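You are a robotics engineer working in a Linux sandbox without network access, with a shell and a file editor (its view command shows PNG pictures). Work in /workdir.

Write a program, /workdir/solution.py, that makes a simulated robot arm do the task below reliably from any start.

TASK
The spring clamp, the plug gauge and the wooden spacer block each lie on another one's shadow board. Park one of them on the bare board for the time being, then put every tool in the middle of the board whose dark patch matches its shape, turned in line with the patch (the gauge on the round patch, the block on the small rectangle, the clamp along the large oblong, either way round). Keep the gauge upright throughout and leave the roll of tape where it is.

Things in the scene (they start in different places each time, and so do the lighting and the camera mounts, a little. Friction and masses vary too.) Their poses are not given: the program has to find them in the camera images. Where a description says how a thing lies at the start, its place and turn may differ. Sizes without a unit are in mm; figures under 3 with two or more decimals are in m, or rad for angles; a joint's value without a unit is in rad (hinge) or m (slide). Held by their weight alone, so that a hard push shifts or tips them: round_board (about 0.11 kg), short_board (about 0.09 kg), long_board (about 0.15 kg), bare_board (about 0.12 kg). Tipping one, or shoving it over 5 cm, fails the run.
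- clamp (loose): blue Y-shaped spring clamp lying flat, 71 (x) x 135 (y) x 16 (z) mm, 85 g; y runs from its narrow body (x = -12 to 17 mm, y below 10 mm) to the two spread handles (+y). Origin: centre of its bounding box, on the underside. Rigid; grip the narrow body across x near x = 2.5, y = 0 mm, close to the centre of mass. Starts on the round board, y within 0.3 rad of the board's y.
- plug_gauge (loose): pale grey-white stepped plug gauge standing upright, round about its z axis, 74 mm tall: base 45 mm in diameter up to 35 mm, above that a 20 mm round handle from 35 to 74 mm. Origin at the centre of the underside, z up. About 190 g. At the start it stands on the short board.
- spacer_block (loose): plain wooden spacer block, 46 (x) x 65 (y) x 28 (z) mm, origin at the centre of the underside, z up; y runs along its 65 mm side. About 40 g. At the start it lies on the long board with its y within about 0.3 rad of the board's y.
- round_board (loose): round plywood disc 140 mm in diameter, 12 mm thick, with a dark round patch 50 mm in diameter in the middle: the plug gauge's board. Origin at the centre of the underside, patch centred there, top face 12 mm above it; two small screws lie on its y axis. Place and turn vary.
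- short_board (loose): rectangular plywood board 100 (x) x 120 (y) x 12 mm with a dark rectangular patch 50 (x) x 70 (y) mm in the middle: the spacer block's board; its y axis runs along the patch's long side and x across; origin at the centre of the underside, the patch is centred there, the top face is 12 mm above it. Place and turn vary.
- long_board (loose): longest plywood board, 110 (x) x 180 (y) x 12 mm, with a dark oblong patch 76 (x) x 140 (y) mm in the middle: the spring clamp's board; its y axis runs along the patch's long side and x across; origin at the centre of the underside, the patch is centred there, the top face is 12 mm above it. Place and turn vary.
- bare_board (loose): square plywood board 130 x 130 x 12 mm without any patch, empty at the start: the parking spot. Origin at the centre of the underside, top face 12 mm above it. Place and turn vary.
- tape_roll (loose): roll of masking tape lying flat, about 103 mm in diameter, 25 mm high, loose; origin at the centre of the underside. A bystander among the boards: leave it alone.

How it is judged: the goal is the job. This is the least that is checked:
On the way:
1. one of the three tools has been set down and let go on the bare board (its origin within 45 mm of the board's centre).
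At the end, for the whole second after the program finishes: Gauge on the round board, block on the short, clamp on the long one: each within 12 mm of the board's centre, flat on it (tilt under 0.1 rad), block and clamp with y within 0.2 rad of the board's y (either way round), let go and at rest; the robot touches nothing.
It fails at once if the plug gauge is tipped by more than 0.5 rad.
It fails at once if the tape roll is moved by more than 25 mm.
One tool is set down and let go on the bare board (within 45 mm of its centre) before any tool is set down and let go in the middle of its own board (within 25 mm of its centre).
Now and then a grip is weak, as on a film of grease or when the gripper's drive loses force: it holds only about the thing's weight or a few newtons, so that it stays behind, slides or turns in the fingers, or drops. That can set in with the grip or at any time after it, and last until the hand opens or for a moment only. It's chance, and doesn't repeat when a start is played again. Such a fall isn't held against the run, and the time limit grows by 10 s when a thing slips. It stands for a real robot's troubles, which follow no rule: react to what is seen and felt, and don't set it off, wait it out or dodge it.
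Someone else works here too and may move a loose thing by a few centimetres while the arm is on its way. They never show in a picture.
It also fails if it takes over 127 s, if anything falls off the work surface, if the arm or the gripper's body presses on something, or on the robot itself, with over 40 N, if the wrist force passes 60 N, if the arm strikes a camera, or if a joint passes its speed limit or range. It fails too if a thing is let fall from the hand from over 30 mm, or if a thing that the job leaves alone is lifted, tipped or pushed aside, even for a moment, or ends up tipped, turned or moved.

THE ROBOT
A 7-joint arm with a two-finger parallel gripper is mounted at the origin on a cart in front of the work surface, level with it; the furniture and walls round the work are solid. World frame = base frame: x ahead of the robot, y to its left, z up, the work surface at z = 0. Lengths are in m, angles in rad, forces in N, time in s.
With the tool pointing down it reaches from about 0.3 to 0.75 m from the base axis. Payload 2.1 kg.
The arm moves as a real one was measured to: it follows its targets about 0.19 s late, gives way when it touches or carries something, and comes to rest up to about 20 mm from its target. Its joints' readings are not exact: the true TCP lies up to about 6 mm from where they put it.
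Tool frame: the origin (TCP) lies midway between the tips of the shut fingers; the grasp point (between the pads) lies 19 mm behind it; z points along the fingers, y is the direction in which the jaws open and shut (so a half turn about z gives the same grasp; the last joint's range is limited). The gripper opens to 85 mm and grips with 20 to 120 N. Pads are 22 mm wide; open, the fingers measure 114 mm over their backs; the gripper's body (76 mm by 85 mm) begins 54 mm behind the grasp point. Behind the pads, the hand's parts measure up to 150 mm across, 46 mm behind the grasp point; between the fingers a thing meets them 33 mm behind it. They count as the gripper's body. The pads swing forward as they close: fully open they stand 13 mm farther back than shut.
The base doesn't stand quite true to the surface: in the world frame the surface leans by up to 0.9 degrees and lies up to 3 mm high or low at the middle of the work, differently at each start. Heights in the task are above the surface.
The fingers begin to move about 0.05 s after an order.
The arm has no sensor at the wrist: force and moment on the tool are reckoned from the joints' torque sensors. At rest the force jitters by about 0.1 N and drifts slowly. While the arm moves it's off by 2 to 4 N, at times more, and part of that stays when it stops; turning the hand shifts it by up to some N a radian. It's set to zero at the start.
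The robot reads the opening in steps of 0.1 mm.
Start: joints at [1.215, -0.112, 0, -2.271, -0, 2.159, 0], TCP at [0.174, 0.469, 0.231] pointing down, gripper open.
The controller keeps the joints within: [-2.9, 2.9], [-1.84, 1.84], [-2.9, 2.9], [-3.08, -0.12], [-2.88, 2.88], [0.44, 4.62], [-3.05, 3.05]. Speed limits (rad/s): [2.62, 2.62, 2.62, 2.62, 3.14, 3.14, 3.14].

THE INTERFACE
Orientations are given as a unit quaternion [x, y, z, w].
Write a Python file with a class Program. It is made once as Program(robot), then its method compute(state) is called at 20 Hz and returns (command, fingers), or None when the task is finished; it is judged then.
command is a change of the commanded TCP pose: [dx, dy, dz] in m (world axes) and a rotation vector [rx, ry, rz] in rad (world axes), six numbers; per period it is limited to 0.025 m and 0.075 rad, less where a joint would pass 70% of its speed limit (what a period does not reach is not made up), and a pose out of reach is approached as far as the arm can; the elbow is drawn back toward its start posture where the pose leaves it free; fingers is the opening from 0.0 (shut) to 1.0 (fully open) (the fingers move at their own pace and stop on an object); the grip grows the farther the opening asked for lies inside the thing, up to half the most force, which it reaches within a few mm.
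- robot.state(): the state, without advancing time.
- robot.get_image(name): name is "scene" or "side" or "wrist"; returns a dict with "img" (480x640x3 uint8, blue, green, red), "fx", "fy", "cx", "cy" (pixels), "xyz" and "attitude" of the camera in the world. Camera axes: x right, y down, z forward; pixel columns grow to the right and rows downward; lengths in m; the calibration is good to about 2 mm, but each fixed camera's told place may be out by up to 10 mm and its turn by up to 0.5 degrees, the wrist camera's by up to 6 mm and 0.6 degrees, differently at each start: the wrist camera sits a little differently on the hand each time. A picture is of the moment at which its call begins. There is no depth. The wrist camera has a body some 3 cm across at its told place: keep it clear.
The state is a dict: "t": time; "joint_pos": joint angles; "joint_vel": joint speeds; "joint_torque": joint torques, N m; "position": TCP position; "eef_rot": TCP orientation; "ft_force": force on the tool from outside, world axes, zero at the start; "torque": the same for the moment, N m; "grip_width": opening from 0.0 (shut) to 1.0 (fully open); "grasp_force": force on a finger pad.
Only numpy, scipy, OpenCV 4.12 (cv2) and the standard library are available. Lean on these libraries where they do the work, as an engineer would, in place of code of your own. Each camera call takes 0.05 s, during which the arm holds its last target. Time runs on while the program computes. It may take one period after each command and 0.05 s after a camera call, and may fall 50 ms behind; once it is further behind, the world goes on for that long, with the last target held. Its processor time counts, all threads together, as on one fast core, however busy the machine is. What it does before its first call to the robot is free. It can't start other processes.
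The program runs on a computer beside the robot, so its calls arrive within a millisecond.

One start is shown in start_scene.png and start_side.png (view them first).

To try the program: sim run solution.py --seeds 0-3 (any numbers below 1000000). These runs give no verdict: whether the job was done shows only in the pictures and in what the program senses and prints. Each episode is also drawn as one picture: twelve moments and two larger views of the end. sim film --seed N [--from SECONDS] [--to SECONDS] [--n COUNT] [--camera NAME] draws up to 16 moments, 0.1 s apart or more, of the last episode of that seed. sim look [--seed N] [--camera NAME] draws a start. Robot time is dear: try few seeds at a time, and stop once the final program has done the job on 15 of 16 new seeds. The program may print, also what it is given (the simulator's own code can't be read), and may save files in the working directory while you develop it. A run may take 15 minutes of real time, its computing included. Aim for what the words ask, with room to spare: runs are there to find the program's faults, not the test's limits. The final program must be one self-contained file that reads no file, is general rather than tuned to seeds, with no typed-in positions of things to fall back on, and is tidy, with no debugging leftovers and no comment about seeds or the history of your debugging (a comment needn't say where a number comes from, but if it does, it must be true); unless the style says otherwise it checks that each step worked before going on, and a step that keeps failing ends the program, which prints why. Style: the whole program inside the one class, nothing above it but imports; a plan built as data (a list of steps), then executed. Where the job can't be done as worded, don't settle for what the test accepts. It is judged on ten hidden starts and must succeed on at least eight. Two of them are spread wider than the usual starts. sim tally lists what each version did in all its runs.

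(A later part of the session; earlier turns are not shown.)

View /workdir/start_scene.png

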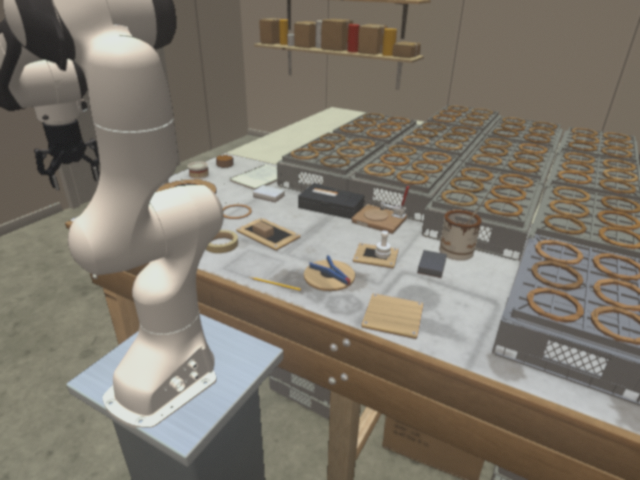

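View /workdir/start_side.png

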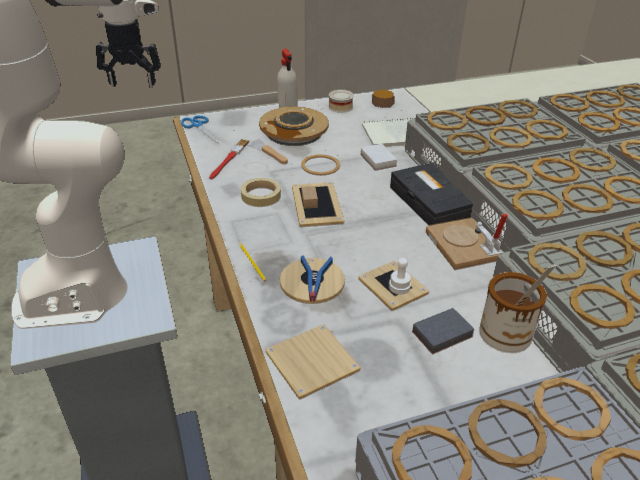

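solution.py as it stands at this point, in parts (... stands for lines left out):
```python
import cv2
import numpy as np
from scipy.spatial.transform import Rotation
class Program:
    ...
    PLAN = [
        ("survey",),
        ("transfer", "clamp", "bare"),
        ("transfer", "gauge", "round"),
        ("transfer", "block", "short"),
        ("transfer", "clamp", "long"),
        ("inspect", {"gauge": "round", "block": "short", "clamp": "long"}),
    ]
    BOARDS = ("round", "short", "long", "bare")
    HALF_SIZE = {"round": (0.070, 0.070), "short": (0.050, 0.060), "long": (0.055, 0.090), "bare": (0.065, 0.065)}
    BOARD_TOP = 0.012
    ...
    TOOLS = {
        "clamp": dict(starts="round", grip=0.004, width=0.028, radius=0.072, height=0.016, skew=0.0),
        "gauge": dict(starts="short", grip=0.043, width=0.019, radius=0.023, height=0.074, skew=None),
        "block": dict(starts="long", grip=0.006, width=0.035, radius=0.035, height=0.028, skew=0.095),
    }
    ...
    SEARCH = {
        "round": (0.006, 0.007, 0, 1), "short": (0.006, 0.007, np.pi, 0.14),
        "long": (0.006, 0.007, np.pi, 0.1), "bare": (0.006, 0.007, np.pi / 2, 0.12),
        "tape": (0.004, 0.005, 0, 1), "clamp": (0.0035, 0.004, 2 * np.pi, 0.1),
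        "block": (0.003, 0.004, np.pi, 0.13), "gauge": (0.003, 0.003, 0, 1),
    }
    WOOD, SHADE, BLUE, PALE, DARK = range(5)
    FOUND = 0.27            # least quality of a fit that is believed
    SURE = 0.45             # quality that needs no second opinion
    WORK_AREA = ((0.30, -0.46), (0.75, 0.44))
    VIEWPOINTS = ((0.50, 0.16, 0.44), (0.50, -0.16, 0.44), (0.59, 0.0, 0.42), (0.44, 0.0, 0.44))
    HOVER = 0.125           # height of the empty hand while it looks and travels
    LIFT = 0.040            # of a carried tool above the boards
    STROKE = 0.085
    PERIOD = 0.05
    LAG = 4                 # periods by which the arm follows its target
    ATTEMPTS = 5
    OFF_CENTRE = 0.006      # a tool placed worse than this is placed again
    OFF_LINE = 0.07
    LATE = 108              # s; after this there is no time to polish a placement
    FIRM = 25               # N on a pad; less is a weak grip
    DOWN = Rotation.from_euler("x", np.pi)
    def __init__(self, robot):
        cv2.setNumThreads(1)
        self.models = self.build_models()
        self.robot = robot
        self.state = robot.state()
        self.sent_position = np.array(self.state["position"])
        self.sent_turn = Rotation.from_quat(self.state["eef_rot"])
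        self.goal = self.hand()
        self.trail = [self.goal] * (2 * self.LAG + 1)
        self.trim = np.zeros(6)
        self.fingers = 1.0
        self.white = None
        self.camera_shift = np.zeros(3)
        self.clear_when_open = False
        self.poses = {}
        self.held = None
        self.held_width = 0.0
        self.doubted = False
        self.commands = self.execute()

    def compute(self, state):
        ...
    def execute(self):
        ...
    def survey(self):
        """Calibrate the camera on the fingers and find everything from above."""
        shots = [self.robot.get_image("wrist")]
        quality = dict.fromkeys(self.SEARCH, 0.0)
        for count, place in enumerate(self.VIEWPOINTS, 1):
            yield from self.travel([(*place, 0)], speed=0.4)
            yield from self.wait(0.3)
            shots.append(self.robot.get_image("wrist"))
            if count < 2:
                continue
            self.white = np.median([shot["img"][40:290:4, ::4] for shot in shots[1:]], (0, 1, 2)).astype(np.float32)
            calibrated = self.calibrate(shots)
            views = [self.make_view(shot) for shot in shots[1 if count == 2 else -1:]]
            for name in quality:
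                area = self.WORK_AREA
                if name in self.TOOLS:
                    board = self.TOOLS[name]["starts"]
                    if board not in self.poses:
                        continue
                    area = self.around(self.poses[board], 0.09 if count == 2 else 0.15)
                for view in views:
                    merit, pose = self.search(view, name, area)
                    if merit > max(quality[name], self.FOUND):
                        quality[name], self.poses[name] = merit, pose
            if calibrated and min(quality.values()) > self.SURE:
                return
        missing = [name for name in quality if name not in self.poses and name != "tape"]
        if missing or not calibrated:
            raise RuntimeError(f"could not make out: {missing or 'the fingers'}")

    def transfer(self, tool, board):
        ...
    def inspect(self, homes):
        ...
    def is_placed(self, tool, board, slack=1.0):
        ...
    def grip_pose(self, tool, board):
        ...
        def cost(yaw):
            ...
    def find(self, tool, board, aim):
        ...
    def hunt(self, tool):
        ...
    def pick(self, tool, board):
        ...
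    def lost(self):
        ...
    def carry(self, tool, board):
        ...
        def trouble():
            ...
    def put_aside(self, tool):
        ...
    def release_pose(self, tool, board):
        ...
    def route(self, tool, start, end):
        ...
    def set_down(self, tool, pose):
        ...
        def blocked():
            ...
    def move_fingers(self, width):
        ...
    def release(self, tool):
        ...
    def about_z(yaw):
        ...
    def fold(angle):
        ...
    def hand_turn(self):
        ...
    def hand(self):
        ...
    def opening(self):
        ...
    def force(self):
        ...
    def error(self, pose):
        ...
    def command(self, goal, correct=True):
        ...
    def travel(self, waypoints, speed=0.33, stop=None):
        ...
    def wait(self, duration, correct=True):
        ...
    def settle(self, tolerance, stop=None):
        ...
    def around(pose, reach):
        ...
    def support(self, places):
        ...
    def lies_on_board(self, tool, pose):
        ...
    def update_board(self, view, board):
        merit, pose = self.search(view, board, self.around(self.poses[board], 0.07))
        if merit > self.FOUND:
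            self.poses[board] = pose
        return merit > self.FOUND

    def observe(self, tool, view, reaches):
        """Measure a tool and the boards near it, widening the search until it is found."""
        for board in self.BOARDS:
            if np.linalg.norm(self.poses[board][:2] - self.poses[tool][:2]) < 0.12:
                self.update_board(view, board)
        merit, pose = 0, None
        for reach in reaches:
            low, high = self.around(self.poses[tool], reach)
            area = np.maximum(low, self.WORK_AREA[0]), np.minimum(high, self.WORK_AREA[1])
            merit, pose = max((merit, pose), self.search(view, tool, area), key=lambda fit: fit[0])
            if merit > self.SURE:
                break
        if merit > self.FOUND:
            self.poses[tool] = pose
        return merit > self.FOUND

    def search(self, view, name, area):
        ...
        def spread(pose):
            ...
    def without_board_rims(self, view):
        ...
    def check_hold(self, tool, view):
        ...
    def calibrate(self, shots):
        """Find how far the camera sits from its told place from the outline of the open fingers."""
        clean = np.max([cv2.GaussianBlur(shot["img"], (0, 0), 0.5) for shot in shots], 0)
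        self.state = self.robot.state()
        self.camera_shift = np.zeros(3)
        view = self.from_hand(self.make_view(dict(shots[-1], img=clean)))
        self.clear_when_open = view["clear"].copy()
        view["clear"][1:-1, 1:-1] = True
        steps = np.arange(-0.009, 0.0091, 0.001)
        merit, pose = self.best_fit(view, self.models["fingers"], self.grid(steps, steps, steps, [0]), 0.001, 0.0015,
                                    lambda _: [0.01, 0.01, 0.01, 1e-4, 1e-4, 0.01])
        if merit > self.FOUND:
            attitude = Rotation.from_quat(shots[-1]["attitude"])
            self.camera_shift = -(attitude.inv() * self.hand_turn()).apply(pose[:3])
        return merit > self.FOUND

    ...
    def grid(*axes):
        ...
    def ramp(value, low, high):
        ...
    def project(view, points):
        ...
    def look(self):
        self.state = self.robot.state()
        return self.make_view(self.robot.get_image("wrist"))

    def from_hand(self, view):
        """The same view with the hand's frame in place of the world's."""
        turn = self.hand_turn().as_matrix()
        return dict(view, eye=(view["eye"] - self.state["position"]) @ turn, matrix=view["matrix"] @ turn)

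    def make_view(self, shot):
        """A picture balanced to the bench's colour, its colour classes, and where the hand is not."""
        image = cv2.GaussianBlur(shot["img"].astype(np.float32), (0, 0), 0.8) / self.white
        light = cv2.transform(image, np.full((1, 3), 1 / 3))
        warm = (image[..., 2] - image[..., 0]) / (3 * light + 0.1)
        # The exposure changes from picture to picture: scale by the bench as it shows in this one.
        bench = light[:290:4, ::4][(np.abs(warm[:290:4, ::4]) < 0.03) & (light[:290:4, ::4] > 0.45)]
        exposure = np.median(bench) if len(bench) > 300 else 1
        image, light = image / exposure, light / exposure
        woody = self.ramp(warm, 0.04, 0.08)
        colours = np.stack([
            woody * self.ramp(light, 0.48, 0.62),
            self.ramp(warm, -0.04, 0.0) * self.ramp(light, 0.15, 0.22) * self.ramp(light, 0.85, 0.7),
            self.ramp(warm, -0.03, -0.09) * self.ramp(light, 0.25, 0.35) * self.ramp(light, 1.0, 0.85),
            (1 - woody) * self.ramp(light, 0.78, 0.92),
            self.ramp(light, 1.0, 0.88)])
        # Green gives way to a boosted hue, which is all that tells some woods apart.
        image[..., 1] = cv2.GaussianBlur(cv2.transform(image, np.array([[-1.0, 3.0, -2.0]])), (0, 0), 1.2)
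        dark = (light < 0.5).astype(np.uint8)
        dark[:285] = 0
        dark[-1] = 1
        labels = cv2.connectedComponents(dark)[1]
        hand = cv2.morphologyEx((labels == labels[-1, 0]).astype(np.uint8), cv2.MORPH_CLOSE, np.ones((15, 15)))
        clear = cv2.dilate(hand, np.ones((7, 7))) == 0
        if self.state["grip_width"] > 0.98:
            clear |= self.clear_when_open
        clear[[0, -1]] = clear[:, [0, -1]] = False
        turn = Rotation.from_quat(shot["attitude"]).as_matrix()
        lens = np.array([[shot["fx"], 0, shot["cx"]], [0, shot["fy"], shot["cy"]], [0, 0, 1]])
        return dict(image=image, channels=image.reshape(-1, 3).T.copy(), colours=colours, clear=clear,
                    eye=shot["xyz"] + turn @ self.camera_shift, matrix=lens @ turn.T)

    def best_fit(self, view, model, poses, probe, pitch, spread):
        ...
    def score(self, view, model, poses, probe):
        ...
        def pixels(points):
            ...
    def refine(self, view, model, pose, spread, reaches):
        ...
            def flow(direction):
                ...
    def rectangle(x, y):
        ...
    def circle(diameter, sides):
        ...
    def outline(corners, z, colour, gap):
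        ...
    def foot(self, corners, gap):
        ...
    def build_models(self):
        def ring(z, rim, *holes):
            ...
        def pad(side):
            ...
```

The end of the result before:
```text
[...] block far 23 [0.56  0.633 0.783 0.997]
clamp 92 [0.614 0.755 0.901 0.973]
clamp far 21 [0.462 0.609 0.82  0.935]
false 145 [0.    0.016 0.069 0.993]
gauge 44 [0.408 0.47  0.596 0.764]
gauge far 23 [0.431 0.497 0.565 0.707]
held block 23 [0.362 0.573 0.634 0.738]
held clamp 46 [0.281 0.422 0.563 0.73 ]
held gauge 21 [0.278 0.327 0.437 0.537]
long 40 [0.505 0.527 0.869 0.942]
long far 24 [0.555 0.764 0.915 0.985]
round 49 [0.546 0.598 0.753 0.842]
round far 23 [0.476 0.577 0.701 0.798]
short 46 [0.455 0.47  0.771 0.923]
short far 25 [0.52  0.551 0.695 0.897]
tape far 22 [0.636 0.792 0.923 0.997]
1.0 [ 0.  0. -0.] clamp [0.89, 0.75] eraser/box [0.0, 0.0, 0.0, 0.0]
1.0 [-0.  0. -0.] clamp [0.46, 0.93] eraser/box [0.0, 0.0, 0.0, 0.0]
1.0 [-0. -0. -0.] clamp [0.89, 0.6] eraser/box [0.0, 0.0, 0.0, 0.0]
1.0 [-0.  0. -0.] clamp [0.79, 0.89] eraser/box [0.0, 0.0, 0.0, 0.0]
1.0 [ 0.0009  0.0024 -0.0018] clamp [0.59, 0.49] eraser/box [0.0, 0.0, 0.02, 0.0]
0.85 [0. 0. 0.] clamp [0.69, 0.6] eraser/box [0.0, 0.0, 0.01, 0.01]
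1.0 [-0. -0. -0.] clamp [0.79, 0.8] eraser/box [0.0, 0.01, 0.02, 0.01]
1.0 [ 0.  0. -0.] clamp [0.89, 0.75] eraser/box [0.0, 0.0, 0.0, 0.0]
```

```bash
cd /workdir; python3 - <<'E'
s=open('solution.py').read()
def rep(a,b):
    global s
    assert s.count(a)==1,a
    s=s.replace(a,b)
def between(a,b,new):
    global s
    i=s.index(a); j=s.index(b,i); s=s[:i]+new+s[j:]
rep('''        shots = [self.robot.get_image("wrist")]
''','''        shots = [self.robot.get_image("wrist")]
        to_hand = self.hand_turn().inv()
        self.mount = (to_hand.apply(shots[0]["xyz"] - self.hand()[:3]),
                      (to_hand * Rotation.from_quat(shots[0]["attitude"])).as_matrix())
''')
rep("        self.camera_shift = np.zeros(3)\n        self.clear","        self.mount = None\n        self.camera_shift = np.zeros(3)\n        self.clear")
rep('''        self.state = self.robot.state()
        self.camera_shift = np.zeros(3)
''','''        self.camera_shift = np.zeros(3)
        self.clear_when_open = False
''')
between('            attitude = Rotation.from_quat(shots[-1]','        return merit > self.FOUND','            self.camera_shift = -pose[:3] @ self.mount[1]\n')
rep("        self.state = self.robot.state()\n        return self.make_view","        return self.make_view")
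between("        turn = self.hand_turn().as_matrix()\n        return dict(view","    def make_view",'''        place, turn = self.mount
        return dict(view, eye=place + turn @ self.camera_shift, matrix=view["lens"] @ turn.T)

''')
rep('clear=clear,\n','clear=clear,\n                    lens=lens,'); s=s.replace('lens=lens,                    eye','lens=lens, eye')
open('solution.py','w').write(s)
E
sed -n 1,420p solution.py; awk 'length>120' solution.py
```

```text
import cv2
import numpy as np
from scipy.spatial.transform import Rotation


class Program:
    """Puts each tool on its own shadow board, parking the clamp on the bare board first.

    Things are found by fitting edge models to wrist-camera pictures. A pose is (x, y, z, yaw)
    of a thing's origin. The hand's frame is the tool frame turned so that z points up.
    Methods that move the arm are generators which yield one command per period.
    """

    PLAN = [
        ("survey",),
        ("transfer", "clamp", "bare"),
        ("transfer", "gauge", "round"),
        ("transfer", "block", "short"),
        ("transfer", "clamp", "long"),
        ("inspect", {"gauge": "round", "block": "short", "clamp": "long"}),
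    ]

    BOARDS = ("round", "short", "long", "bare")
    HALF_SIZE = {"round": (0.070, 0.070), "short": (0.050, 0.060), "long": (0.055, 0.090), "bare": (0.065, 0.065)}
    BOARD_TOP = 0.012
    # starts: the board it is first looked for on; grip: the fingertips' height above its underside;
    # width: across the grip; radius, height: the room it takes; skew: its turn on its own board.
    # The block's body measures 35 x 60 mm, which fills its described 46 x 65 mm box when turned
    # by 0.19 rad; half that skew keeps both its sides and its y axis near the patch's line.
    TOOLS = {
        "clamp": dict(starts="round", grip=0.004, width=0.028, radius=0.072, height=0.016, skew=0.0),
        "gauge": dict(starts="short", grip=0.043, width=0.019, radius=0.023, height=0.074, skew=None),
        "block": dict(starts="long", grip=0.006, width=0.035, radius=0.035, height=0.028, skew=0.095),
    }
    # Coarse search: distance probed either side of an edge, grid pitch, span of yaw, step of yaw.
    SEARCH = {
        "round": (0.006, 0.007, 0, 1), "short": (0.006, 0.007, np.pi, 0.14),
        "long": (0.006, 0.007, np.pi, 0.1), "bare": (0.006, 0.007, np.pi / 2, 0.12),
        "tape": (0.004, 0.005, 0, 1), "clamp": (0.0035, 0.004, 2 * np.pi, 0.1),
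        "block": (0.003, 0.004, np.pi, 0.13), "gauge": (0.003, 0.003, 0, 1),
    }
    WOOD, SHADE, BLUE, PALE, DARK = range(5)
    FOUND = 0.27            # least quality of a fit that is believed
    SURE = 0.45             # quality that needs no second opinion

    WORK_AREA = ((0.30, -0.46), (0.75, 0.44))
    VIEWPOINTS = ((0.50, 0.16, 0.44), (0.50, -0.16, 0.44), (0.59, 0.0, 0.42), (0.44, 0.0, 0.44))
    HOVER = 0.125           # height of the empty hand while it looks and travels
    LIFT = 0.040            # of a carried tool above the boards
    STROKE = 0.085
    PERIOD = 0.05
    LAG = 4                 # periods by which the arm follows its target
    ATTEMPTS = 5
    OFF_CENTRE = 0.006      # a tool placed worse than this is placed again
    OFF_LINE = 0.07
    LATE = 108              # s; after this there is no time to polish a placement
    FIRM = 25               # N on a pad; less is a weak grip
    DOWN = Rotation.from_euler("x", np.pi)

    def __init__(self, robot):
        cv2.setNumThreads(1)
        self.models = self.build_models()
        self.robot = robot
        self.state = robot.state()
        self.sent_position = np.array(self.state["position"])
        self.sent_turn = Rotation.from_quat(self.state["eef_rot"])
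        self.goal = self.hand()
        self.trail = [self.goal] * (2 * self.LAG + 1)
        self.trim = np.zeros(6)
        self.fingers = 1.0
        self.white = None
        self.mount = None
        self.camera_shift = np.zeros(3)
        self.clear_when_open = False
        self.poses = {}
        self.held = None
        self.held_width = 0.0
        self.doubted = False
        self.commands = self.execute()

    def compute(self, state):
        self.state = state
        command = next(self.commands, None)
        return None if command is None else (command, self.fingers)

    def execute(self):
        for action, *arguments in self.PLAN:
            try:
                yield from getattr(self, action)(*arguments)
            except RuntimeError as problem:
                print(f"Stopped at step {action} {arguments}: {problem}")
                return
        print(f"All tools are on their own boards after {self.state['t']:.1f} s.")

    # ------------------------------------------------------------------ steps of the plan

    def survey(self):
        """Calibrate the camera on the fingers and find everything from above."""
        shots = [self.robot.get_image("wrist")]
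        to_hand = self.hand_turn().inv()
        self.mount = (to_hand.apply(shots[0]["xyz"] - self.hand()[:3]),
                      (to_hand * Rotation.from_quat(shots[0]["attitude"])).as_matrix())
        quality = dict.fromkeys(self.SEARCH, 0.0)
        for count, place in enumerate(self.VIEWPOINTS, 1):
            yield from self.travel([(*place, 0)], speed=0.4)
            yield from self.wait(0.3)
            shots.append(self.robot.get_image("wrist"))
            if count < 2:
                continue
            self.white = np.median([shot["img"][40:290:4, ::4] for shot in shots[1:]], (0, 1, 2)).astype(np.float32)
            calibrated = self.calibrate(shots)
            views = [self.make_view(shot) for shot in shots[1 if count == 2 else -1:]]
            for name in quality:
                area = self.WORK_AREA
                if name in self.TOOLS:
                    board = self.TOOLS[name]["starts"]
                    if board not in self.poses:
                        continue
                    area = self.around(self.poses[board], 0.09 if count == 2 else 0.15)
                for view in views:
                    merit, pose = self.search(view, name, area)
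                    if merit > max(quality[name], self.FOUND):
                        quality[name], self.poses[name] = merit, pose
            if calibrated and min(quality.values()) > self.SURE:
                return
        missing = [name for name in quality if name not in self.poses and name != "tape"]
        if missing or not calibrated:
            raise RuntimeError(f"could not make out: {missing or 'the fingers'}")

    def transfer(self, tool, board):
        """Move a tool until a look shows it lying properly on the board."""
        problem = None
        for attempt in range(1, self.ATTEMPTS + 1):
            yield from self.find(tool, board, aim=True)
            problem = (yield from self.pick(tool, board)) or (yield from self.carry(tool, board))
            if not problem:
                yield from self.find(tool, board, aim=False)
                if self.is_placed(tool, board):
                    return
                problem = "it does not lie in the middle of the board and in line with it"
            print(f"{tool} to {board} board, attempt {attempt}: {problem}")
        raise RuntimeError(problem)

    def inspect(self, homes):
        """Check that no tool or board has been shifted since, and put right what has."""
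        for _ in range(self.ATTEMPTS):
            shifted = False
            waiting = list(homes)
            while waiting:
                if self.state["t"] > self.LATE + 10:
                    print(f"No time left for a second look at: {waiting}")
                    return
                tool = min(waiting, key=lambda name: np.linalg.norm(self.poses[name][:2] - self.goal[:2]))
                waiting.remove(tool)
                yield from self.find(tool, homes[tool], aim=False)
                if not self.is_placed(tool, homes[tool], slack=1.3):
                    print(f"The {tool} is out of place again.")
                    shifted = True
                    yield from self.transfer(tool, homes[tool])
            if not shifted:
                return
        raise RuntimeError("the tools do not stay in place")

    # ------------------------------------------------------------------ handling

    def is_placed(self, tool, board, slack=1.0):
        miss = self.poses[tool] - self.poses[board]
        if board == "bare":
            return np.linalg.norm(miss[:2]) < 0.025
        if self.state["t"] > self.LATE:
            slack = 1.5
        skew = self.TOOLS[tool]["skew"]
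        in_line = skew is None or abs(self.fold(miss[3] - skew)) < slack * self.OFF_LINE
        return in_line and np.linalg.norm(miss[:2]) < slack * self.OFF_CENTRE

    def grip_pose(self, tool, board):
        """The hand's pose for gripping the tool, turned for the least wrist travel on to the board."""
        spec, pose, target = self.TOOLS[tool], self.poses[tool], self.poses[board]
        place = pose[:3] + [0, 0, spec["grip"]]
        bearings = np.arctan2([pose[1], target[1]], [pose[0], target[0]])
        if spec["skew"] is None:
            return np.r_[place, np.clip(self.goal[3], bearings.max() - 2.1, bearings.min() + 2.1)]
        swing = 0 if board == "bare" else self.fold(target[3] + spec["skew"] - pose[3])
        options = self.fold(pose[3] + np.pi / 2) + np.pi * np.arange(-1, 2)

        def cost(yaw):
            strain = np.abs(yaw + np.array([0, swing]) - bearings).max()
            return abs(yaw - self.goal[3]) + 20 * max(0, strain - 2.2)
        return np.r_[place, min(options, key=cost)]

    def find(self, tool, board, aim):
        """Hover over a tool and measure it; with aim, end up squarely above it, turned to grip."""
        self.fingers = 1.0
        for _ in range(self.ATTEMPTS):
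            grip = self.grip_pose(tool, board)
            hover = np.r_[grip[:2], self.HOVER, grip[3] if aim else self.goal[3]]
            if self.goal[2] < self.HOVER - 0.01:
                yield from self.travel([np.r_[self.goal[:2], self.HOVER, self.goal[3]]], speed=0.2)
            yield from self.travel([hover])
            yield from self.settle(0.004 if aim else 0.015)
            if not self.observe(tool, self.look(), (0.06, 0.15)):
                yield from self.hunt(tool)
                continue
            miss = self.grip_pose(tool, board) - hover
            if np.linalg.norm(miss[:2]) < 0.02 and (not aim or abs(miss[3]) < 0.2):
                return
        raise RuntimeError(f"no steady view of the {tool}")

    def hunt(self, tool):
        """Look for a lost tool from higher up."""
        for place in ((*(self.goal[:2] + self.about_z(self.goal[3])[:2, 0] * 0.03), 0.28, self.goal[3]),
                      *((*place, 0) for place in self.VIEWPOINTS)):
            yield from self.travel([place])
            yield from self.wait(0.4)
            if self.observe(tool, self.look(), (0.15, 0.4)):
                return
        raise RuntimeError(f"the {tool} is nowhere to be seen the right way up")

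    def pick(self, tool, board):
        """Grip a tool from the hover above it. Returns what went wrong, or None."""
        spec, pose = self.TOOLS[tool], self.poses[tool]
        above = self.grip_pose(tool, board) + [0, 0, spec["height"] - spec["grip"] + 0.012, 0]
        yield from self.travel([above], speed=0.15)
        yield from self.settle(0.003)
        merit, seen = self.search(self.look(), tool, self.around(pose, 0.04))
        miss = seen - pose
        confirmed = merit > self.FOUND and np.linalg.norm(miss[:2]) < 0.008 and abs(self.fold(miss[3])) < 0.15
        self.doubted = not confirmed and not self.doubted
        if self.doubted:
            return "it is no longer where it was"
        level = self.lies_on_board(tool, pose)
        if confirmed and not level:
            pose = self.poses[tool] = seen
        grip = self.grip_pose(tool, board)
        gap = spec["width"] + (0.032 if level else 0.018)
        fingertips = self.grid([-0.011, 0.011], [-gap / 2 - 0.008, gap / 2 + 0.008]) @ self.about_z(grip[3])[:2, :2].T
        grip[2] = max(grip[2], self.support(grip[:2] + fingertips)[0].max() + 0.002)
        self.fingers = gap / self.STROKE
        rest = self.force()
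        blocked = yield from self.travel([grip], speed=0.06, stop=lambda: self.force() - rest > 10)
        if not blocked:
            yield from self.settle(0.0025, stop=lambda: self.force() - rest > 8)
        if self.hand()[2] > grip[2] + 0.006:
            yield from self.release(tool)
            return "the fingers met something on the way down"
        for _ in range(3):
            yield from self.move_fingers(0)
            if self.state["grasp_force"] > self.FIRM or self.opening() < 0.005:
                break
            print(f"The grip on the {tool} is weak; gripping again.")
            yield from self.move_fingers(gap)
        else:
            yield from self.release(tool)
            return "the grip stays weak"
        self.held_width = self.opening()
        # A clamp that has fallen beside a board may offer just one jaw, which will do to get it out.
        narrowest = 0.006 if tool == "clamp" and not level else spec["width"] - 0.005
        if not narrowest < self.held_width < spec["width"] + 0.006:
            yield from self.release(tool)
            return f"the fingers closed to {self.held_width * 1000:.0f} mm"
        # Closing centres the tool between the pads and squares it to them.
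        hand = self.hand()
        along, _, below = (pose - hand)[:3] @ self.about_z(hand[3])
        turn = pose[3] - hand[3]
        self.held = np.array([along, 0, below, turn + self.fold(np.pi / 2 - turn)])
        return None

    def lost(self):
        return self.opening() < 0.55 * self.held_width

    def carry(self, tool, board):
        """Lift the gripped tool and set it down on a board. Returns what went wrong, or None."""
        def trouble():
            return self.lost() or tool == "gauge" and self.state["grasp_force"] < self.FIRM

        start, grip = self.poses[tool].copy(), self.goal
        via, lift = self.route(tool, start, self.poses[board])
        height = max(start[2], self.poses[board][2] + self.BOARD_TOP) + lift - self.held[2]
        yield from self.travel([np.r_[grip[:2], height, grip[3]]], speed=0.1, stop=trouble)
        yield from self.wait(0.2)
        if self.lost():
            return "it stayed behind"
        if self.check_hold(tool, self.look()) > 0 or trouble():
            yield from self.set_down(tool, np.r_[grip[:2], start[2] - self.held[2], grip[3]])
            return "the grip gave way on lifting"

        for _ in range(self.ATTEMPTS):
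            target = self.release_pose(tool, board)
            path = [np.r_[point, height, (self.goal[3] + target[3]) / 2] for point in via]
            via = []
            yield from self.travel([*path, np.r_[target[:2], height, target[3]]],
                                   speed=0.13 if tool == "gauge" else 0.2, stop=trouble)
            yield from self.settle(0.005, stop=trouble)
            if self.lost():
                self.poses[tool][:2] = self.hand()[:2]
                return "it fell on the way"
            if trouble() and np.linalg.norm((self.goal - target)[:2]) > 0.02:
                yield from self.put_aside(tool)
                return "the grip gave way while carrying"
            view = self.look()
            self.check_hold(tool, view)
            if not self.update_board(view, board):
                height = min(height + 0.03, self.HOVER + 0.03)
            elif trouble() or np.linalg.norm((self.release_pose(tool, board) - target)[:2]) < 0.015:
                break
        yield from self.set_down(tool, self.release_pose(tool, board))
        return None

    def put_aside(self, tool):
        """Set the held tool down on the nearest level, free spot."""
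        radius = self.TOOLS[tool]["radius"]
        steps = np.arange(-0.12, 0.121, 0.01)
        spots = np.clip(self.hand()[:2] + self.grid(steps, steps), (0.35, -0.38), (0.68, 0.30))
        heights = np.array([self.support(spots + offset)[0] for offset in self.circle(2 * radius + 0.02, 8)])
        free = np.ptp(heights, axis=0) < 0.006
        for name in self.poses.keys() - {tool, *self.BOARDS}:
            free &= np.linalg.norm(spots - self.poses[name][:2], axis=1) > radius + 0.08
        best = np.argmin(np.linalg.norm(spots - self.hand()[:2], axis=1) + ~free)
        pose = np.r_[spots[best], heights[:, best].mean() - self.held[2], self.goal[3]]
        yield from self.travel([np.r_[pose[:2], self.goal[2:]]], speed=0.13, stop=self.lost)
        yield from self.set_down(tool, pose)

    def release_pose(self, tool, board):
        """The hand's pose that puts the held tool in the middle of a board."""
        target, skew, yaw = self.poses[board], self.TOOLS[tool]["skew"], self.goal[3]
        if skew is not None and board != "bare":
            yaw += self.fold(target[3] + skew - self.held[3] - yaw)
        return np.r_[target[:3] + [0, 0, self.BOARD_TOP] - self.about_z(yaw) @ self.held[:3], yaw]

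    def route(self, tool, start, end):
        """A way round the other things, so that a tool which falls hits none: (via points, lift)."""
        a, b = start[:2], end[:2]
        across = np.array([a[1] - b[1], b[0] - a[0]]) / max(np.linalg.norm(b - a), 0.1)
        radius = self.TOOLS[tool]["radius"]
        # What to keep away from: centre, distance wanted, weight.
        keep_off = [(self.poses[name][:2], radius + self.TOOLS[name]["radius"] + 0.015, 4)
                    for name in self.TOOLS if name != tool]
        keep_off += [(self.poses[name][:2], 0.09, 2 if tool == "gauge" else 0.5) for name in self.BOARDS
                     if min(np.linalg.norm(self.poses[name][:2] - point) for point in (a, b)) > 0.07]
        if "tape" in self.poses:
            keep_off.append((self.poses["tape"][:2], radius + 0.065, 4))
        if tool != "gauge":
            keep_off.append((self.poses["gauge"][:2], radius + 0.075, 20))
        best = (np.inf,)
        for share in (0.5, 0.25, 0.75):
            for side in np.arange(-0.2, 0.201, 0.02):
                via = a + share * (b - a) + side * across
                via = np.clip(via, np.min([a, b, (0.38, -0.3)], 0), np.max([a, b, (0.66, 0.3)], 0))
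                points = np.r_[np.linspace(a, via, 20), np.linspace(via, b, 20)]
                cost = np.linalg.norm(via - a) + np.linalg.norm(b - via)
                for centre, distance, weight in keep_off:
                    cost += weight * max(0, distance - np.linalg.norm(points - centre, axis=1).min())
                if cost < best[0]:
                    best = (cost, via, np.linalg.norm(points - self.poses["gauge"][:2], axis=1).min())
        over_gauge = tool != "gauge" and best[2] < radius + 0.06
        return [best[1]], self.TOOLS["gauge"]["height"] + 0.02 if over_gauge else self.LIFT

    def set_down(self, tool, pose):
        """Lower the hand until the tool is felt to stand, then let go."""
        rest = self.force()

        def blocked():
            return self.lost() or self.force() - rest > 14

        if not (yield from self.travel([pose + [0, 0, 0.007, 0]], speed=0.08, stop=blocked)):
            yield from self.settle(0.003, stop=blocked)
            hanging = self.force()
            yield from self.travel([pose - [0, 0, 0.006, 0]], speed=0.017,
                                   stop=lambda: blocked() or self.force() - hanging > 5)
        self.poses[tool] = np.r_[self.hand()[:3] + self.held[:3] * [0, 0, 1], self.goal[3] + self.held[3]]
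        if not self.lost():
            yield from self.release(tool)

    def move_fingers(self, width):
        """Open or gently shut the fingers, with the arm held still."""
        wanted = min(width / self.STROKE, 1.0)
        while self.fingers != wanted:
            self.fingers = np.clip(wanted, self.fingers - 0.06, self.fingers + 0.2)
            yield self.command(self.goal, correct=False)
        yield from self.wait(0.2, correct=False)

    def release(self, tool):
        """Stop pressing, open the fingers and rise straight up, clear of the tool."""
        self.goal = np.r_[self.goal[:2], self.hand()[2], self.goal[3]]
        yield from self.move_fingers(max(self.opening(), self.TOOLS[tool]["width"] + 0.03))
        yield from self.travel([np.r_[self.goal[:2], self.HOVER, self.goal[3]]], speed=0.16)

    # ------------------------------------------------------------------ motion

    @staticmethod
    def about_z(yaw):
        return Rotation.from_euler("z", yaw).as_matrix()

    @staticmethod
    def fold(angle):
        """The smallest angle equal to this one, give or take half turns."""
        return (angle + np.pi / 2) % np.pi - np.pi / 2

    def hand_turn(self):
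        return Rotation.from_quat(self.state["eef_rot"]) * self.DOWN

    def hand(self):
        return np.r_[self.state["position"], self.hand_turn().as_rotvec()[2]]

    def opening(self):
        return self.state["grip_width"] * self.STROKE

    def force(self):
        return self.state["ft_force"][2]

    def error(self, pose):
        turn = Rotation.from_euler("z", pose[3]) * self.hand_turn().inv()
        return np.r_[pose[:3] - self.state["position"], turn.as_rotvec()]

    def command(self, goal, correct=True):
        """The command toward a pose; the arm's standing error is trimmed out along calm axes."""
        self.goal = np.array(goal, float)
        self.trail = self.trail[1:] + [self.goal]
        if correct:
            moved = np.abs(self.goal - self.trail[0])
        merit, pose = self.best_fit(view, model, self.held + slips, probe, pitch, lambda _: [1, 2e-4, 1, 0.02, 0.02, turn])
            nearby = poses[0] + self.grid(steps, steps, [0], steps) * np.minimum([*free[:3], free[5]], [pitch] * 3 + [0.1])
        jaw = np.array([[1.7, -52], [6.5, -61], [13, -16], [14.3, 12.7], [35.4, 60.7], [30.2, 67.2], [6.2, 14.7]]) / 1000
```

```bash
cd /workdir; python3 - <<'E'
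s=open('solution.py').read()
def rep(a,b):
    global s
    assert s.count(a)==1,a
    s=s.replace(a,b)
rep('''        yield from self.set_down(tool, self.release_pose(tool, board))
        return None
''','''        return (yield from self.set_down(tool, self.release_pose(tool, board)))
''')
rep('''        if not self.lost():
            yield from self.release(tool)
''','''        if self.lost():
            return "it fell while being lowered"
        yield from self.release(tool)
        return None
''')
rep('is felt to stand, then let go."""','is felt to stand, then let go. Returns what went wrong, or None."""')
rep('''                if self.is_placed(tool, board):
                    return
''','''                if self.is_placed(tool, board):
                    miss = self.poses[tool] - self.poses[board]
                    print(f"The {tool} is on the {board} board, {np.linalg.norm(miss[:2]) * 1000:.1f} mm from "
                          f"its centre and turned by {self.fold(miss[3]):.2f} rad.")
                    return
''')
rep('["height"] + 0.02 if','["height"] + 0.025 if')
rep('''probe, pitch, lambda _: [1, 2e-4, 1, 0.02, 0.02, turn])''','''probe, pitch,
                                    lambda _: [1, 2e-4, 1, 0.02, 0.02, turn])''')
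rep('''            nearby = poses[0] + self.grid(steps, steps, [0], steps) * np.minimum([*free[:3], free[5]], [pitch] * 3 + [0.1])
''','''            extent = np.minimum([free[0], free[1], 0, free[5]], [pitch, pitch, 0, 0.1])
            nearby = poses[0] + self.grid(steps, steps, [0], steps) * extent
''')
rep("[35.4, 60.7], [30.2, 67.2], [6.2, 14.7]]) / 1000","[35.4, 60.7],\n                        [30.2, 67.2], [6.2, 14.7]]) / 1000")
rep("        problem = None\n        for attempt","        for attempt")
open('solution.py','w').write(s)
E
awk 'length>120' solution.py; sim run solution.py --seeds 2000-2007
```

```text
seed 2000: ran (68.35 s, 2.35 s of it while the program computed)
  peaks (forces smoothed over 0.04 s; joint_speed as a share of its limit): {'wrist_N': 6.61, 'joint_speed': 0.43}; upsets: ['bare_board was moved 18 mm at 13.5 s']
  printed:
    The clamp is on the bare board, 2.7 mm from its centre and turned by -1.54 rad.
    The grip on the gauge is weak; gripping again.
    The gauge is on the round board, 3.0 mm from its centre and turned by -0.00 rad.
    The block is on the short board, 1.7 mm from its centre and turned by 0.09 rad.
    The clamp is on the long board, 2.3 mm from its centre and turned by -0.01 rad.
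    All tools are on their own boards after 67.0 s.
seed 2001: ran (63.38 s, 2.73 s of it while the program computed)
  peaks (forces smoothed over 0.04 s; joint_speed as a share of its limit): {'wrist_N': 8.47, 'joint_speed': 0.45}
  printed:
    The clamp is on the bare board, 1.5 mm from its centre and turned by -0.86 rad.
    The gauge is on the round board, 3.1 mm from its centre and turned by 0.00 rad.
    The block is on the short board, 3.7 mm from its centre and turned by 0.10 rad.
    The clamp is on the long board, 1.2 mm from its centre and turned by -0.00 rad.
    All tools are on their own boards after 62.0 s.
seed 2002: ran (61.84 s, 2.49 s of it while the program computed)
  peaks (forces smoothed over 0.04 s; joint_speed as a share of its limit): {'wrist_N': 6.24, 'joint_speed': 0.39}
  printed:
    The clamp is on the bare board, 2.1 mm from its centre and turned by -1.36 rad.
    The gauge is on the round board, 3.8 mm from its centre and turned by 0.00 rad.
    The block is on the short board, 1.7 mm from its centre and turned by 0.09 rad.
    The clamp is on the long board, 3.2 mm from its centre and turned by 0.00 rad.
    All tools are on their own boards after 60.5 s.
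seed 2003: ran (58.82 s, 2.47 s of it while the program computed)
  peaks (forces smoothed over 0.04 s; joint_speed as a share of its limit): {'wrist_N': 8.25, 'joint_speed': 0.52}
  printed:
    The clamp is on the bare board, 2.9 mm from its centre and turned by -0.89 rad.
    The gauge is on the round board, 3.5 mm from its centre and turned by -0.00 rad.
    The block is on the short board, 3.4 mm from its centre and turned by 0.09 rad.
    The clamp is on the long board, 2.3 mm from its centre and turned by 0.01 rad.
    All tools are on their own boards after 57.5 s.
seed 2004: ran (64.73 s, 1.82 s of it while the program computed)
  peaks (forces smoothed over 0.04 s; joint_speed as a share of its limit): {'wrist_N': 5.61, 'joint_speed': 0.4}; upsets: ['bare_board was moved 35 mm at 13.4 s']
  printed:
    The clamp is on the bare board, 0.7 mm from its centre and turned by 0.11 rad.
    The gauge is on the round board, 2.8 mm from its centre and turned by -0.00 rad.
    The block is on the short board, 3.0 mm from its centre and turned by 0.09 rad.
    The clamp is on the long board, 1.1 mm from its centre and turned by 0.01 rad.
    All tools are on their own boards after 63.4 s.
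seed 2005: ran (62.29 s, 2.04 s of it while the program computed)
  peaks (forces smoothed over 0.04 s; joint_speed as a share of its limit): {'wrist_N': 6.2, 'joint_speed': 0.42}; upsets: ['bare_board was moved 27 mm at 12.9 s']
  printed:
    The clamp is on the bare board, 2.7 mm from its centre and turned by 0.35 rad.
    The gauge is on the round board, 1.7 mm from its centre and turned by -0.00 rad.
    The block is on the short board, 1.4 mm from its centre and turned by 0.10 rad.
    The clamp is on the long board, 1.3 mm from its centre and turned by 0.00 rad.
    All tools are on their own boards after 60.9 s.
seed 2006: ran (61.34 s, 1.79 s of it while the program computed)
  peaks (forces smoothed over 0.04 s; joint_speed as a share of its limit): {'wrist_N': 6.86, 'joint_speed': 0.45}; upsets: ['bare_board was moved 24 mm at 7.1 s']
  printed:
    The clamp is on the bare board, 2.7 mm from its centre and turned by -1.38 rad.
    The gauge is on the round board, 3.7 mm from its centre and turned by -0.00 rad.
    The block is on the short board, 3.6 mm from its centre and turned by 0.10 rad.
    The clamp is on the long board, 2.2 mm from its centre and turned by -0.00 rad.
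    All tools are on their own boards after 60.0 s.
seed 2007: ran (64.68 s, 1.88 s of it while the program computed)
  peaks (forces smoothed over 0.04 s; joint_speed as a share of its limit): {'wrist_N': 5.63, 'joint_speed': 0.35}; upsets: ['bare_board was moved 34 mm at 14.1 s']
  printed:
    The clamp is on the bare board, 2.9 mm from its centre and turned by -1.49 rad.
    The gauge is on the round board, 2.3 mm from its centre and turned by 0.00 rad.
    The block is on the short board, 2.8 mm from its centre and turned by 0.09 rad.
    The clamp is on the long board, 2.9 mm from its centre and turned by -0.00 rad.
    All tools are on their own boards after 63.3 s.
seed 2000 drawn, picture: /workdir/pics/film_31_2000.png
seed 2001 drawn, picture: /workdir/pics/film_31_2001.png
seed 2002 drawn, picture: /workdir/pics/film_31_2002.png
seed 2003 drawn, picture: /workdir/pics/film_31_2003.png
seed 2004 drawn, picture: /workdir/pics/film_31_2004.png
seed 2005 drawn, picture: /workdir/pics/film_31_2005.png
seed 2006 drawn, picture: /workdir/pics/film_31_2006.png
seed 2007 drawn, picture: /workdir/pics/film_31_2007.png
8 run
```

```bash
cd /workdir; sim run solution.py --seeds 2008-2015 | grep -v drawn; python3 -c "
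import cv2,numpy as np,glob
I=[cv2.imread(glob.glob(f'pics/film_*_{s}.png')[0])[675+110:675+400,600+130:600+480] for s in range(2000,2016)]
cv2.imwrite('m.png',cv2.resize(np.vstack([np.hstack(I[i:i+4]) for i in range(0,16,4)]),None,fx=1.4,fy=1.4,interpolation=cv2.INTER_CUBIC))"; sim tally | tail -30
```

View /workdir/m.png

```text
seed 2008: ran (61.25 s, 1.8 s of it while the program computed)
  peaks (forces smoothed over 0.04 s; joint_speed as a share of its limit): {'wrist_N': 6.62, 'joint_speed': 0.35}
  printed:
    The clamp is on the bare board, 1.6 mm from its centre and turned by -0.63 rad.
    The gauge is on the round board, 4.1 mm from its centre and turned by -0.00 rad.
    The block is on the short board, 4.3 mm from its centre and turned by 0.10 rad.
    The clamp is on the long board, 3.5 mm from its centre and turned by -0.00 rad.
    All tools are on their own boards after 59.9 s.
seed 2009: ran (62.73 s, 1.83 s of it while the program computed)
  peaks (forces smoothed over 0.04 s; joint_speed as a share of its limit): {'wrist_N': 6.65, 'joint_speed': 0.47}; upsets: ['bare_board was moved 31 mm at 13.0 s']
  printed:
    The clamp is on the bare board, 1.2 mm from its centre and turned by -0.11 rad.
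    The gauge is on the round board, 4.6 mm from its centre and turned by -0.00 rad.
    The block is on the short board, 3.8 mm from its centre and turned by 0.08 rad.
    The clamp is on the long board, 1.5 mm from its centre and turned by 0.00 rad.
    All tools are on their own boards after 61.4 s.
seed 2010: ran (66.96 s, 1.41 s of it while the program computed)
  peaks (forces smoothed over 0.04 s; joint_speed as a share of its limit): {'wrist_N': 6.42, 'joint_speed': 0.44}
  printed:
    The clamp is on the bare board, 3.5 mm from its centre and turned by -1.44 rad.
    The gauge is on the round board, 1.7 mm from its centre and turned by -0.00 rad.
    The block is on the short board, 2.8 mm from its centre and turned by 0.10 rad.
    clamp to long board, attempt 1: it does not lie in the middle of the board and in line with it
    The clamp is on the long board, 2.1 mm from its centre and turned by -0.01 rad.
    All tools are on their own boards after 65.6 s.
seed 2011: ran (63.83 s, 2.98 s of it while the program computed)
  peaks (forces smoothed over 0.04 s; joint_speed as a share of its limit): {'wrist_N': 6.16, 'joint_speed': 0.38}; upsets: ['bare_board was moved 30 mm at 15.2 s']
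  printed:
    The clamp is on the bare board, 2.5 mm from its centre and turned by 1.56 rad.
    The gauge is on the round board, 2.6 mm from its centre and turned by -0.00 rad.
    The block is on the short board, 3.9 mm from its centre and turned by 0.09 rad.
    The clamp is on the long board, 3.3 mm from its centre and turned by 0.00 rad.
    All tools are on their own boards after 62.5 s.
seed 2012: ran (60.16 s, 1.76 s of it while the program computed)
  peaks (forces smoothed over 0.04 s; joint_speed as a share of its limit): {'wrist_N': 6.89, 'joint_speed': 0.47}
  printed:
    The clamp is on the bare board, 0.7 mm from its centre and turned by 0.06 rad.
    The gauge is on the round board, 2.7 mm from its centre and turned by 0.00 rad.
    The block is on the short board, 3.0 mm from its centre and turned by 0.09 rad.
    The clamp is on the long board, 2.8 mm from its centre and turned by -0.00 rad.
    All tools are on their own boards after 58.8 s.
seed 2013: ran (62.58 s, 1.88 s of it while the program computed)
  peaks (forces smoothed over 0.04 s; joint_speed as a share of its limit): {'wrist_N': 5.58, 'joint_speed': 0.42}; upsets: ['bare_board was moved 24 mm at 12.6 s']
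  printed:
    The clamp is on the bare board, 2.2 mm from its centre and turned by 0.27 rad.
    The gauge is on the round board, 1.6 mm from its centre and turned by -0.00 rad.
    The block is on the short board, 3.1 mm from its centre and turned by 0.09 rad.
    The clamp is on the long board, 3.6 mm from its centre and turned by -0.00 rad.
    All tools are on their own boards after 61.2 s.
seed 2014: ran (59.64 s, 1.59 s of it while the program computed)
  peaks (forces smoothed over 0.04 s; joint_speed as a share of its limit): {'wrist_N': 7.62, 'joint_speed': 0.44}; upsets: ['bare_board was moved 28 mm at 7.1 s']
  printed:
    The clamp is on the bare board, 1.4 mm from its centre and turned by -1.50 rad.
    The gauge is on the round board, 2.5 mm from its centre and turned by -0.00 rad.
    The block is on the short board, 1.0 mm from its centre and turned by 0.09 rad.
    The clamp is on the long board, 3.0 mm from its centre and turned by -0.00 rad.
    All tools are on their own boards after 58.3 s.
seed 2015: ran (60.78 s, 1.58 s of it while the program computed)
  peaks (forces smoothed over 0.04 s; joint_speed as a share of its limit): {'wrist_N': 6.1, 'joint_speed': 0.32}; upsets: ['bare_board was moved 31 mm at 13.7 s']
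  printed:
    The clamp is on the bare board, 2.3 mm from its centre and turned by 0.39 rad.
    The gauge is on the round board, 3.2 mm from its centre and turned by 0.00 rad.
    The block is on the short board, 2.8 mm from its centre and turned by 0.09 rad.
    The clamp is on the long board, 2.7 mm from its centre and turned by 0.01 rad.
    All tools are on their own boards after 59.4 s.
8 run
version 1, probe.py: 1 runs, on seeds 2; peak wrist force 1 N, highest fall 0 mm, largest shift of a thing to be left alone 0 mm
version 2, probe.py: 5 runs, on seeds 3-7; peak wrist force 1 N, highest fall 0 mm, largest shift of a thing to be left alone 0 mm
version 3, dev.py: 1 runs, on seeds 2; peak wrist force 9 N, highest fall 0 mm, largest shift of a thing to be left alone 0 mm
version 4, touch.py: 4 runs, on seeds 10-13; peak wrist force 10 N, highest fall 0 mm, largest shift of a thing to be left alone 0 mm
version 5, dev.py: 4 runs, on seeds 10-13; peak wrist force 10 N, highest fall 0 mm, largest shift of a thing to be left alone 0 mm
version 6, dev2.py: 2 runs, on seeds 14-15; peak wrist force 14 N, highest fall 37 mm, largest shift of a thing to be left alone 1 mm
version 7, dev.py: 5 runs, on seeds 102,106,111,134,151; peak wrist force 10 N, highest fall 0 mm, largest shift of a thing to be left alone 0 mm
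version 8, dev2.py: 1 runs, on seeds 15; peak wrist force 17 N, highest fall 30 mm, largest shift of a thing to be left alone 0 mm
version 9, solution.py as it stands: 16 runs, on seeds 2000-2015; peak wrist force 8 N, highest fall 0 mm, largest shift of a thing to be left alone 0 mm
```

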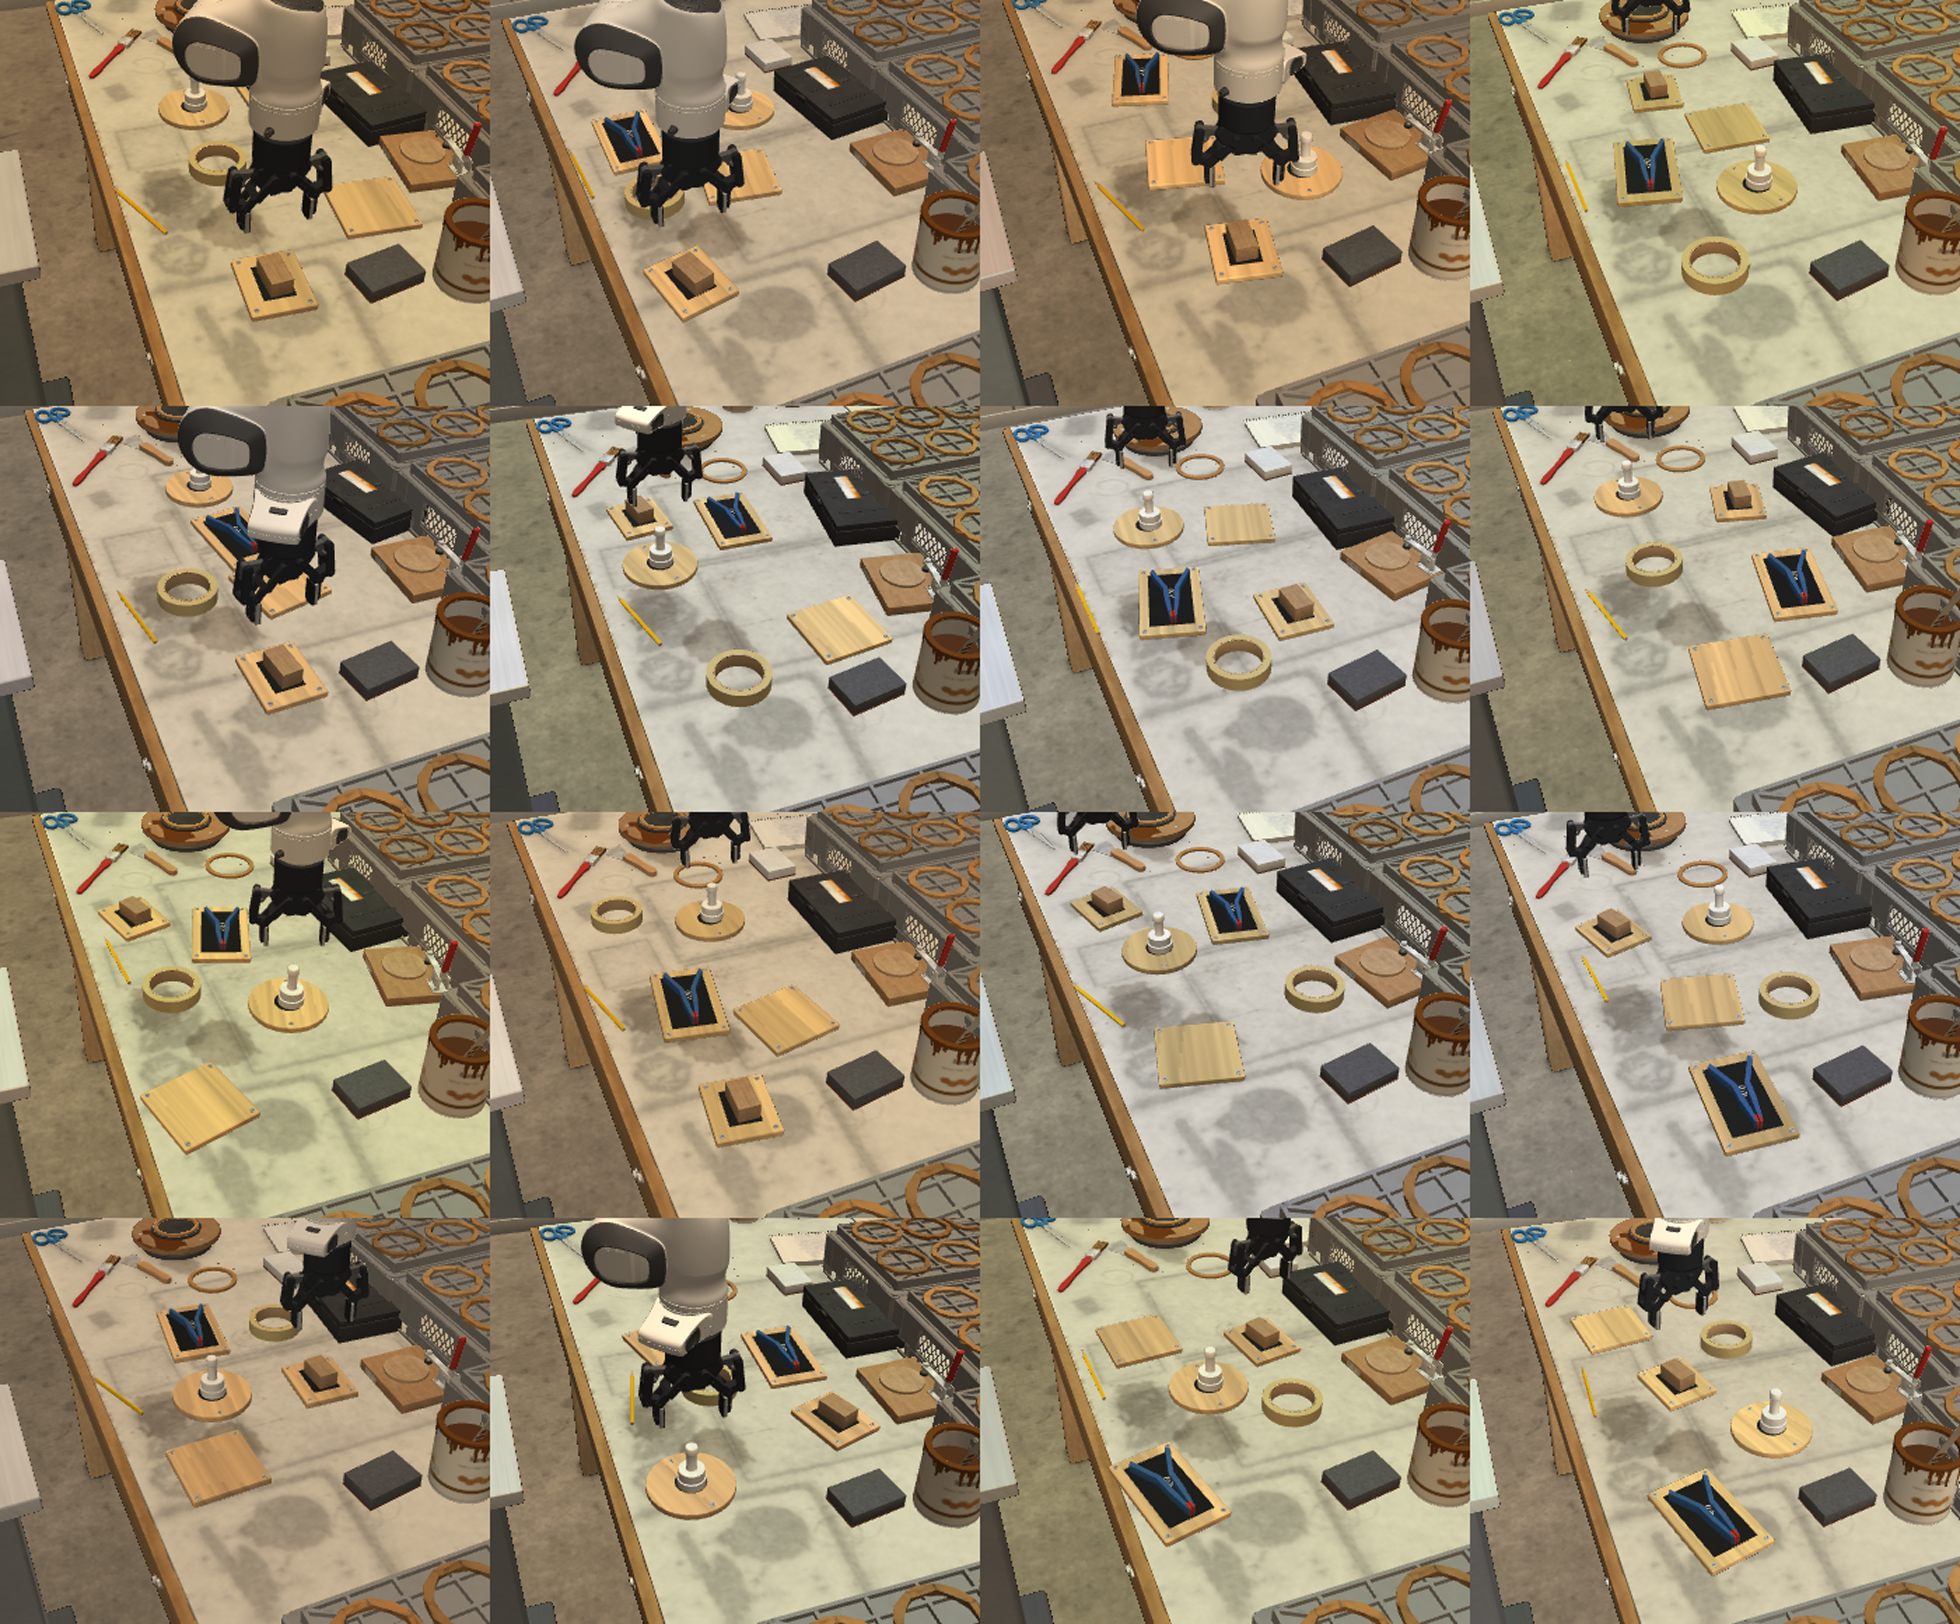

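```bash
cd /workdir; cp $(sim film --seed 2000 --from 62 --to 65 --n 4 --camera wrist | awk '{print $2}') m.png; python3 -m py_compile solution.py; head -6 solution.py; grep -n -i -E "seed|debug|dbg|open\(" solution.py; wc -l solution.py
```

View /workdir/m.png

```text
import cv2
import numpy as np
from scipy.spatial.transform import Rotation


class Program:
802 solution.py
```

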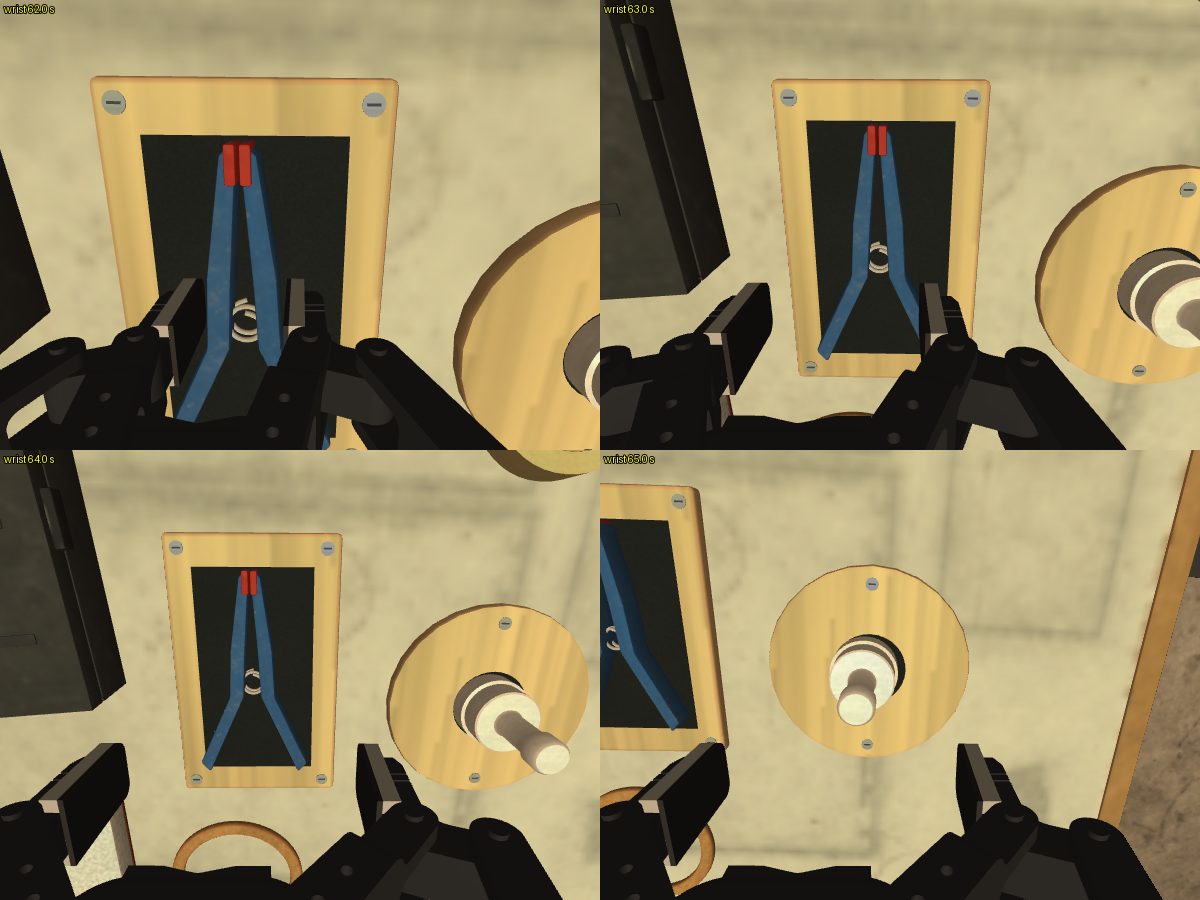

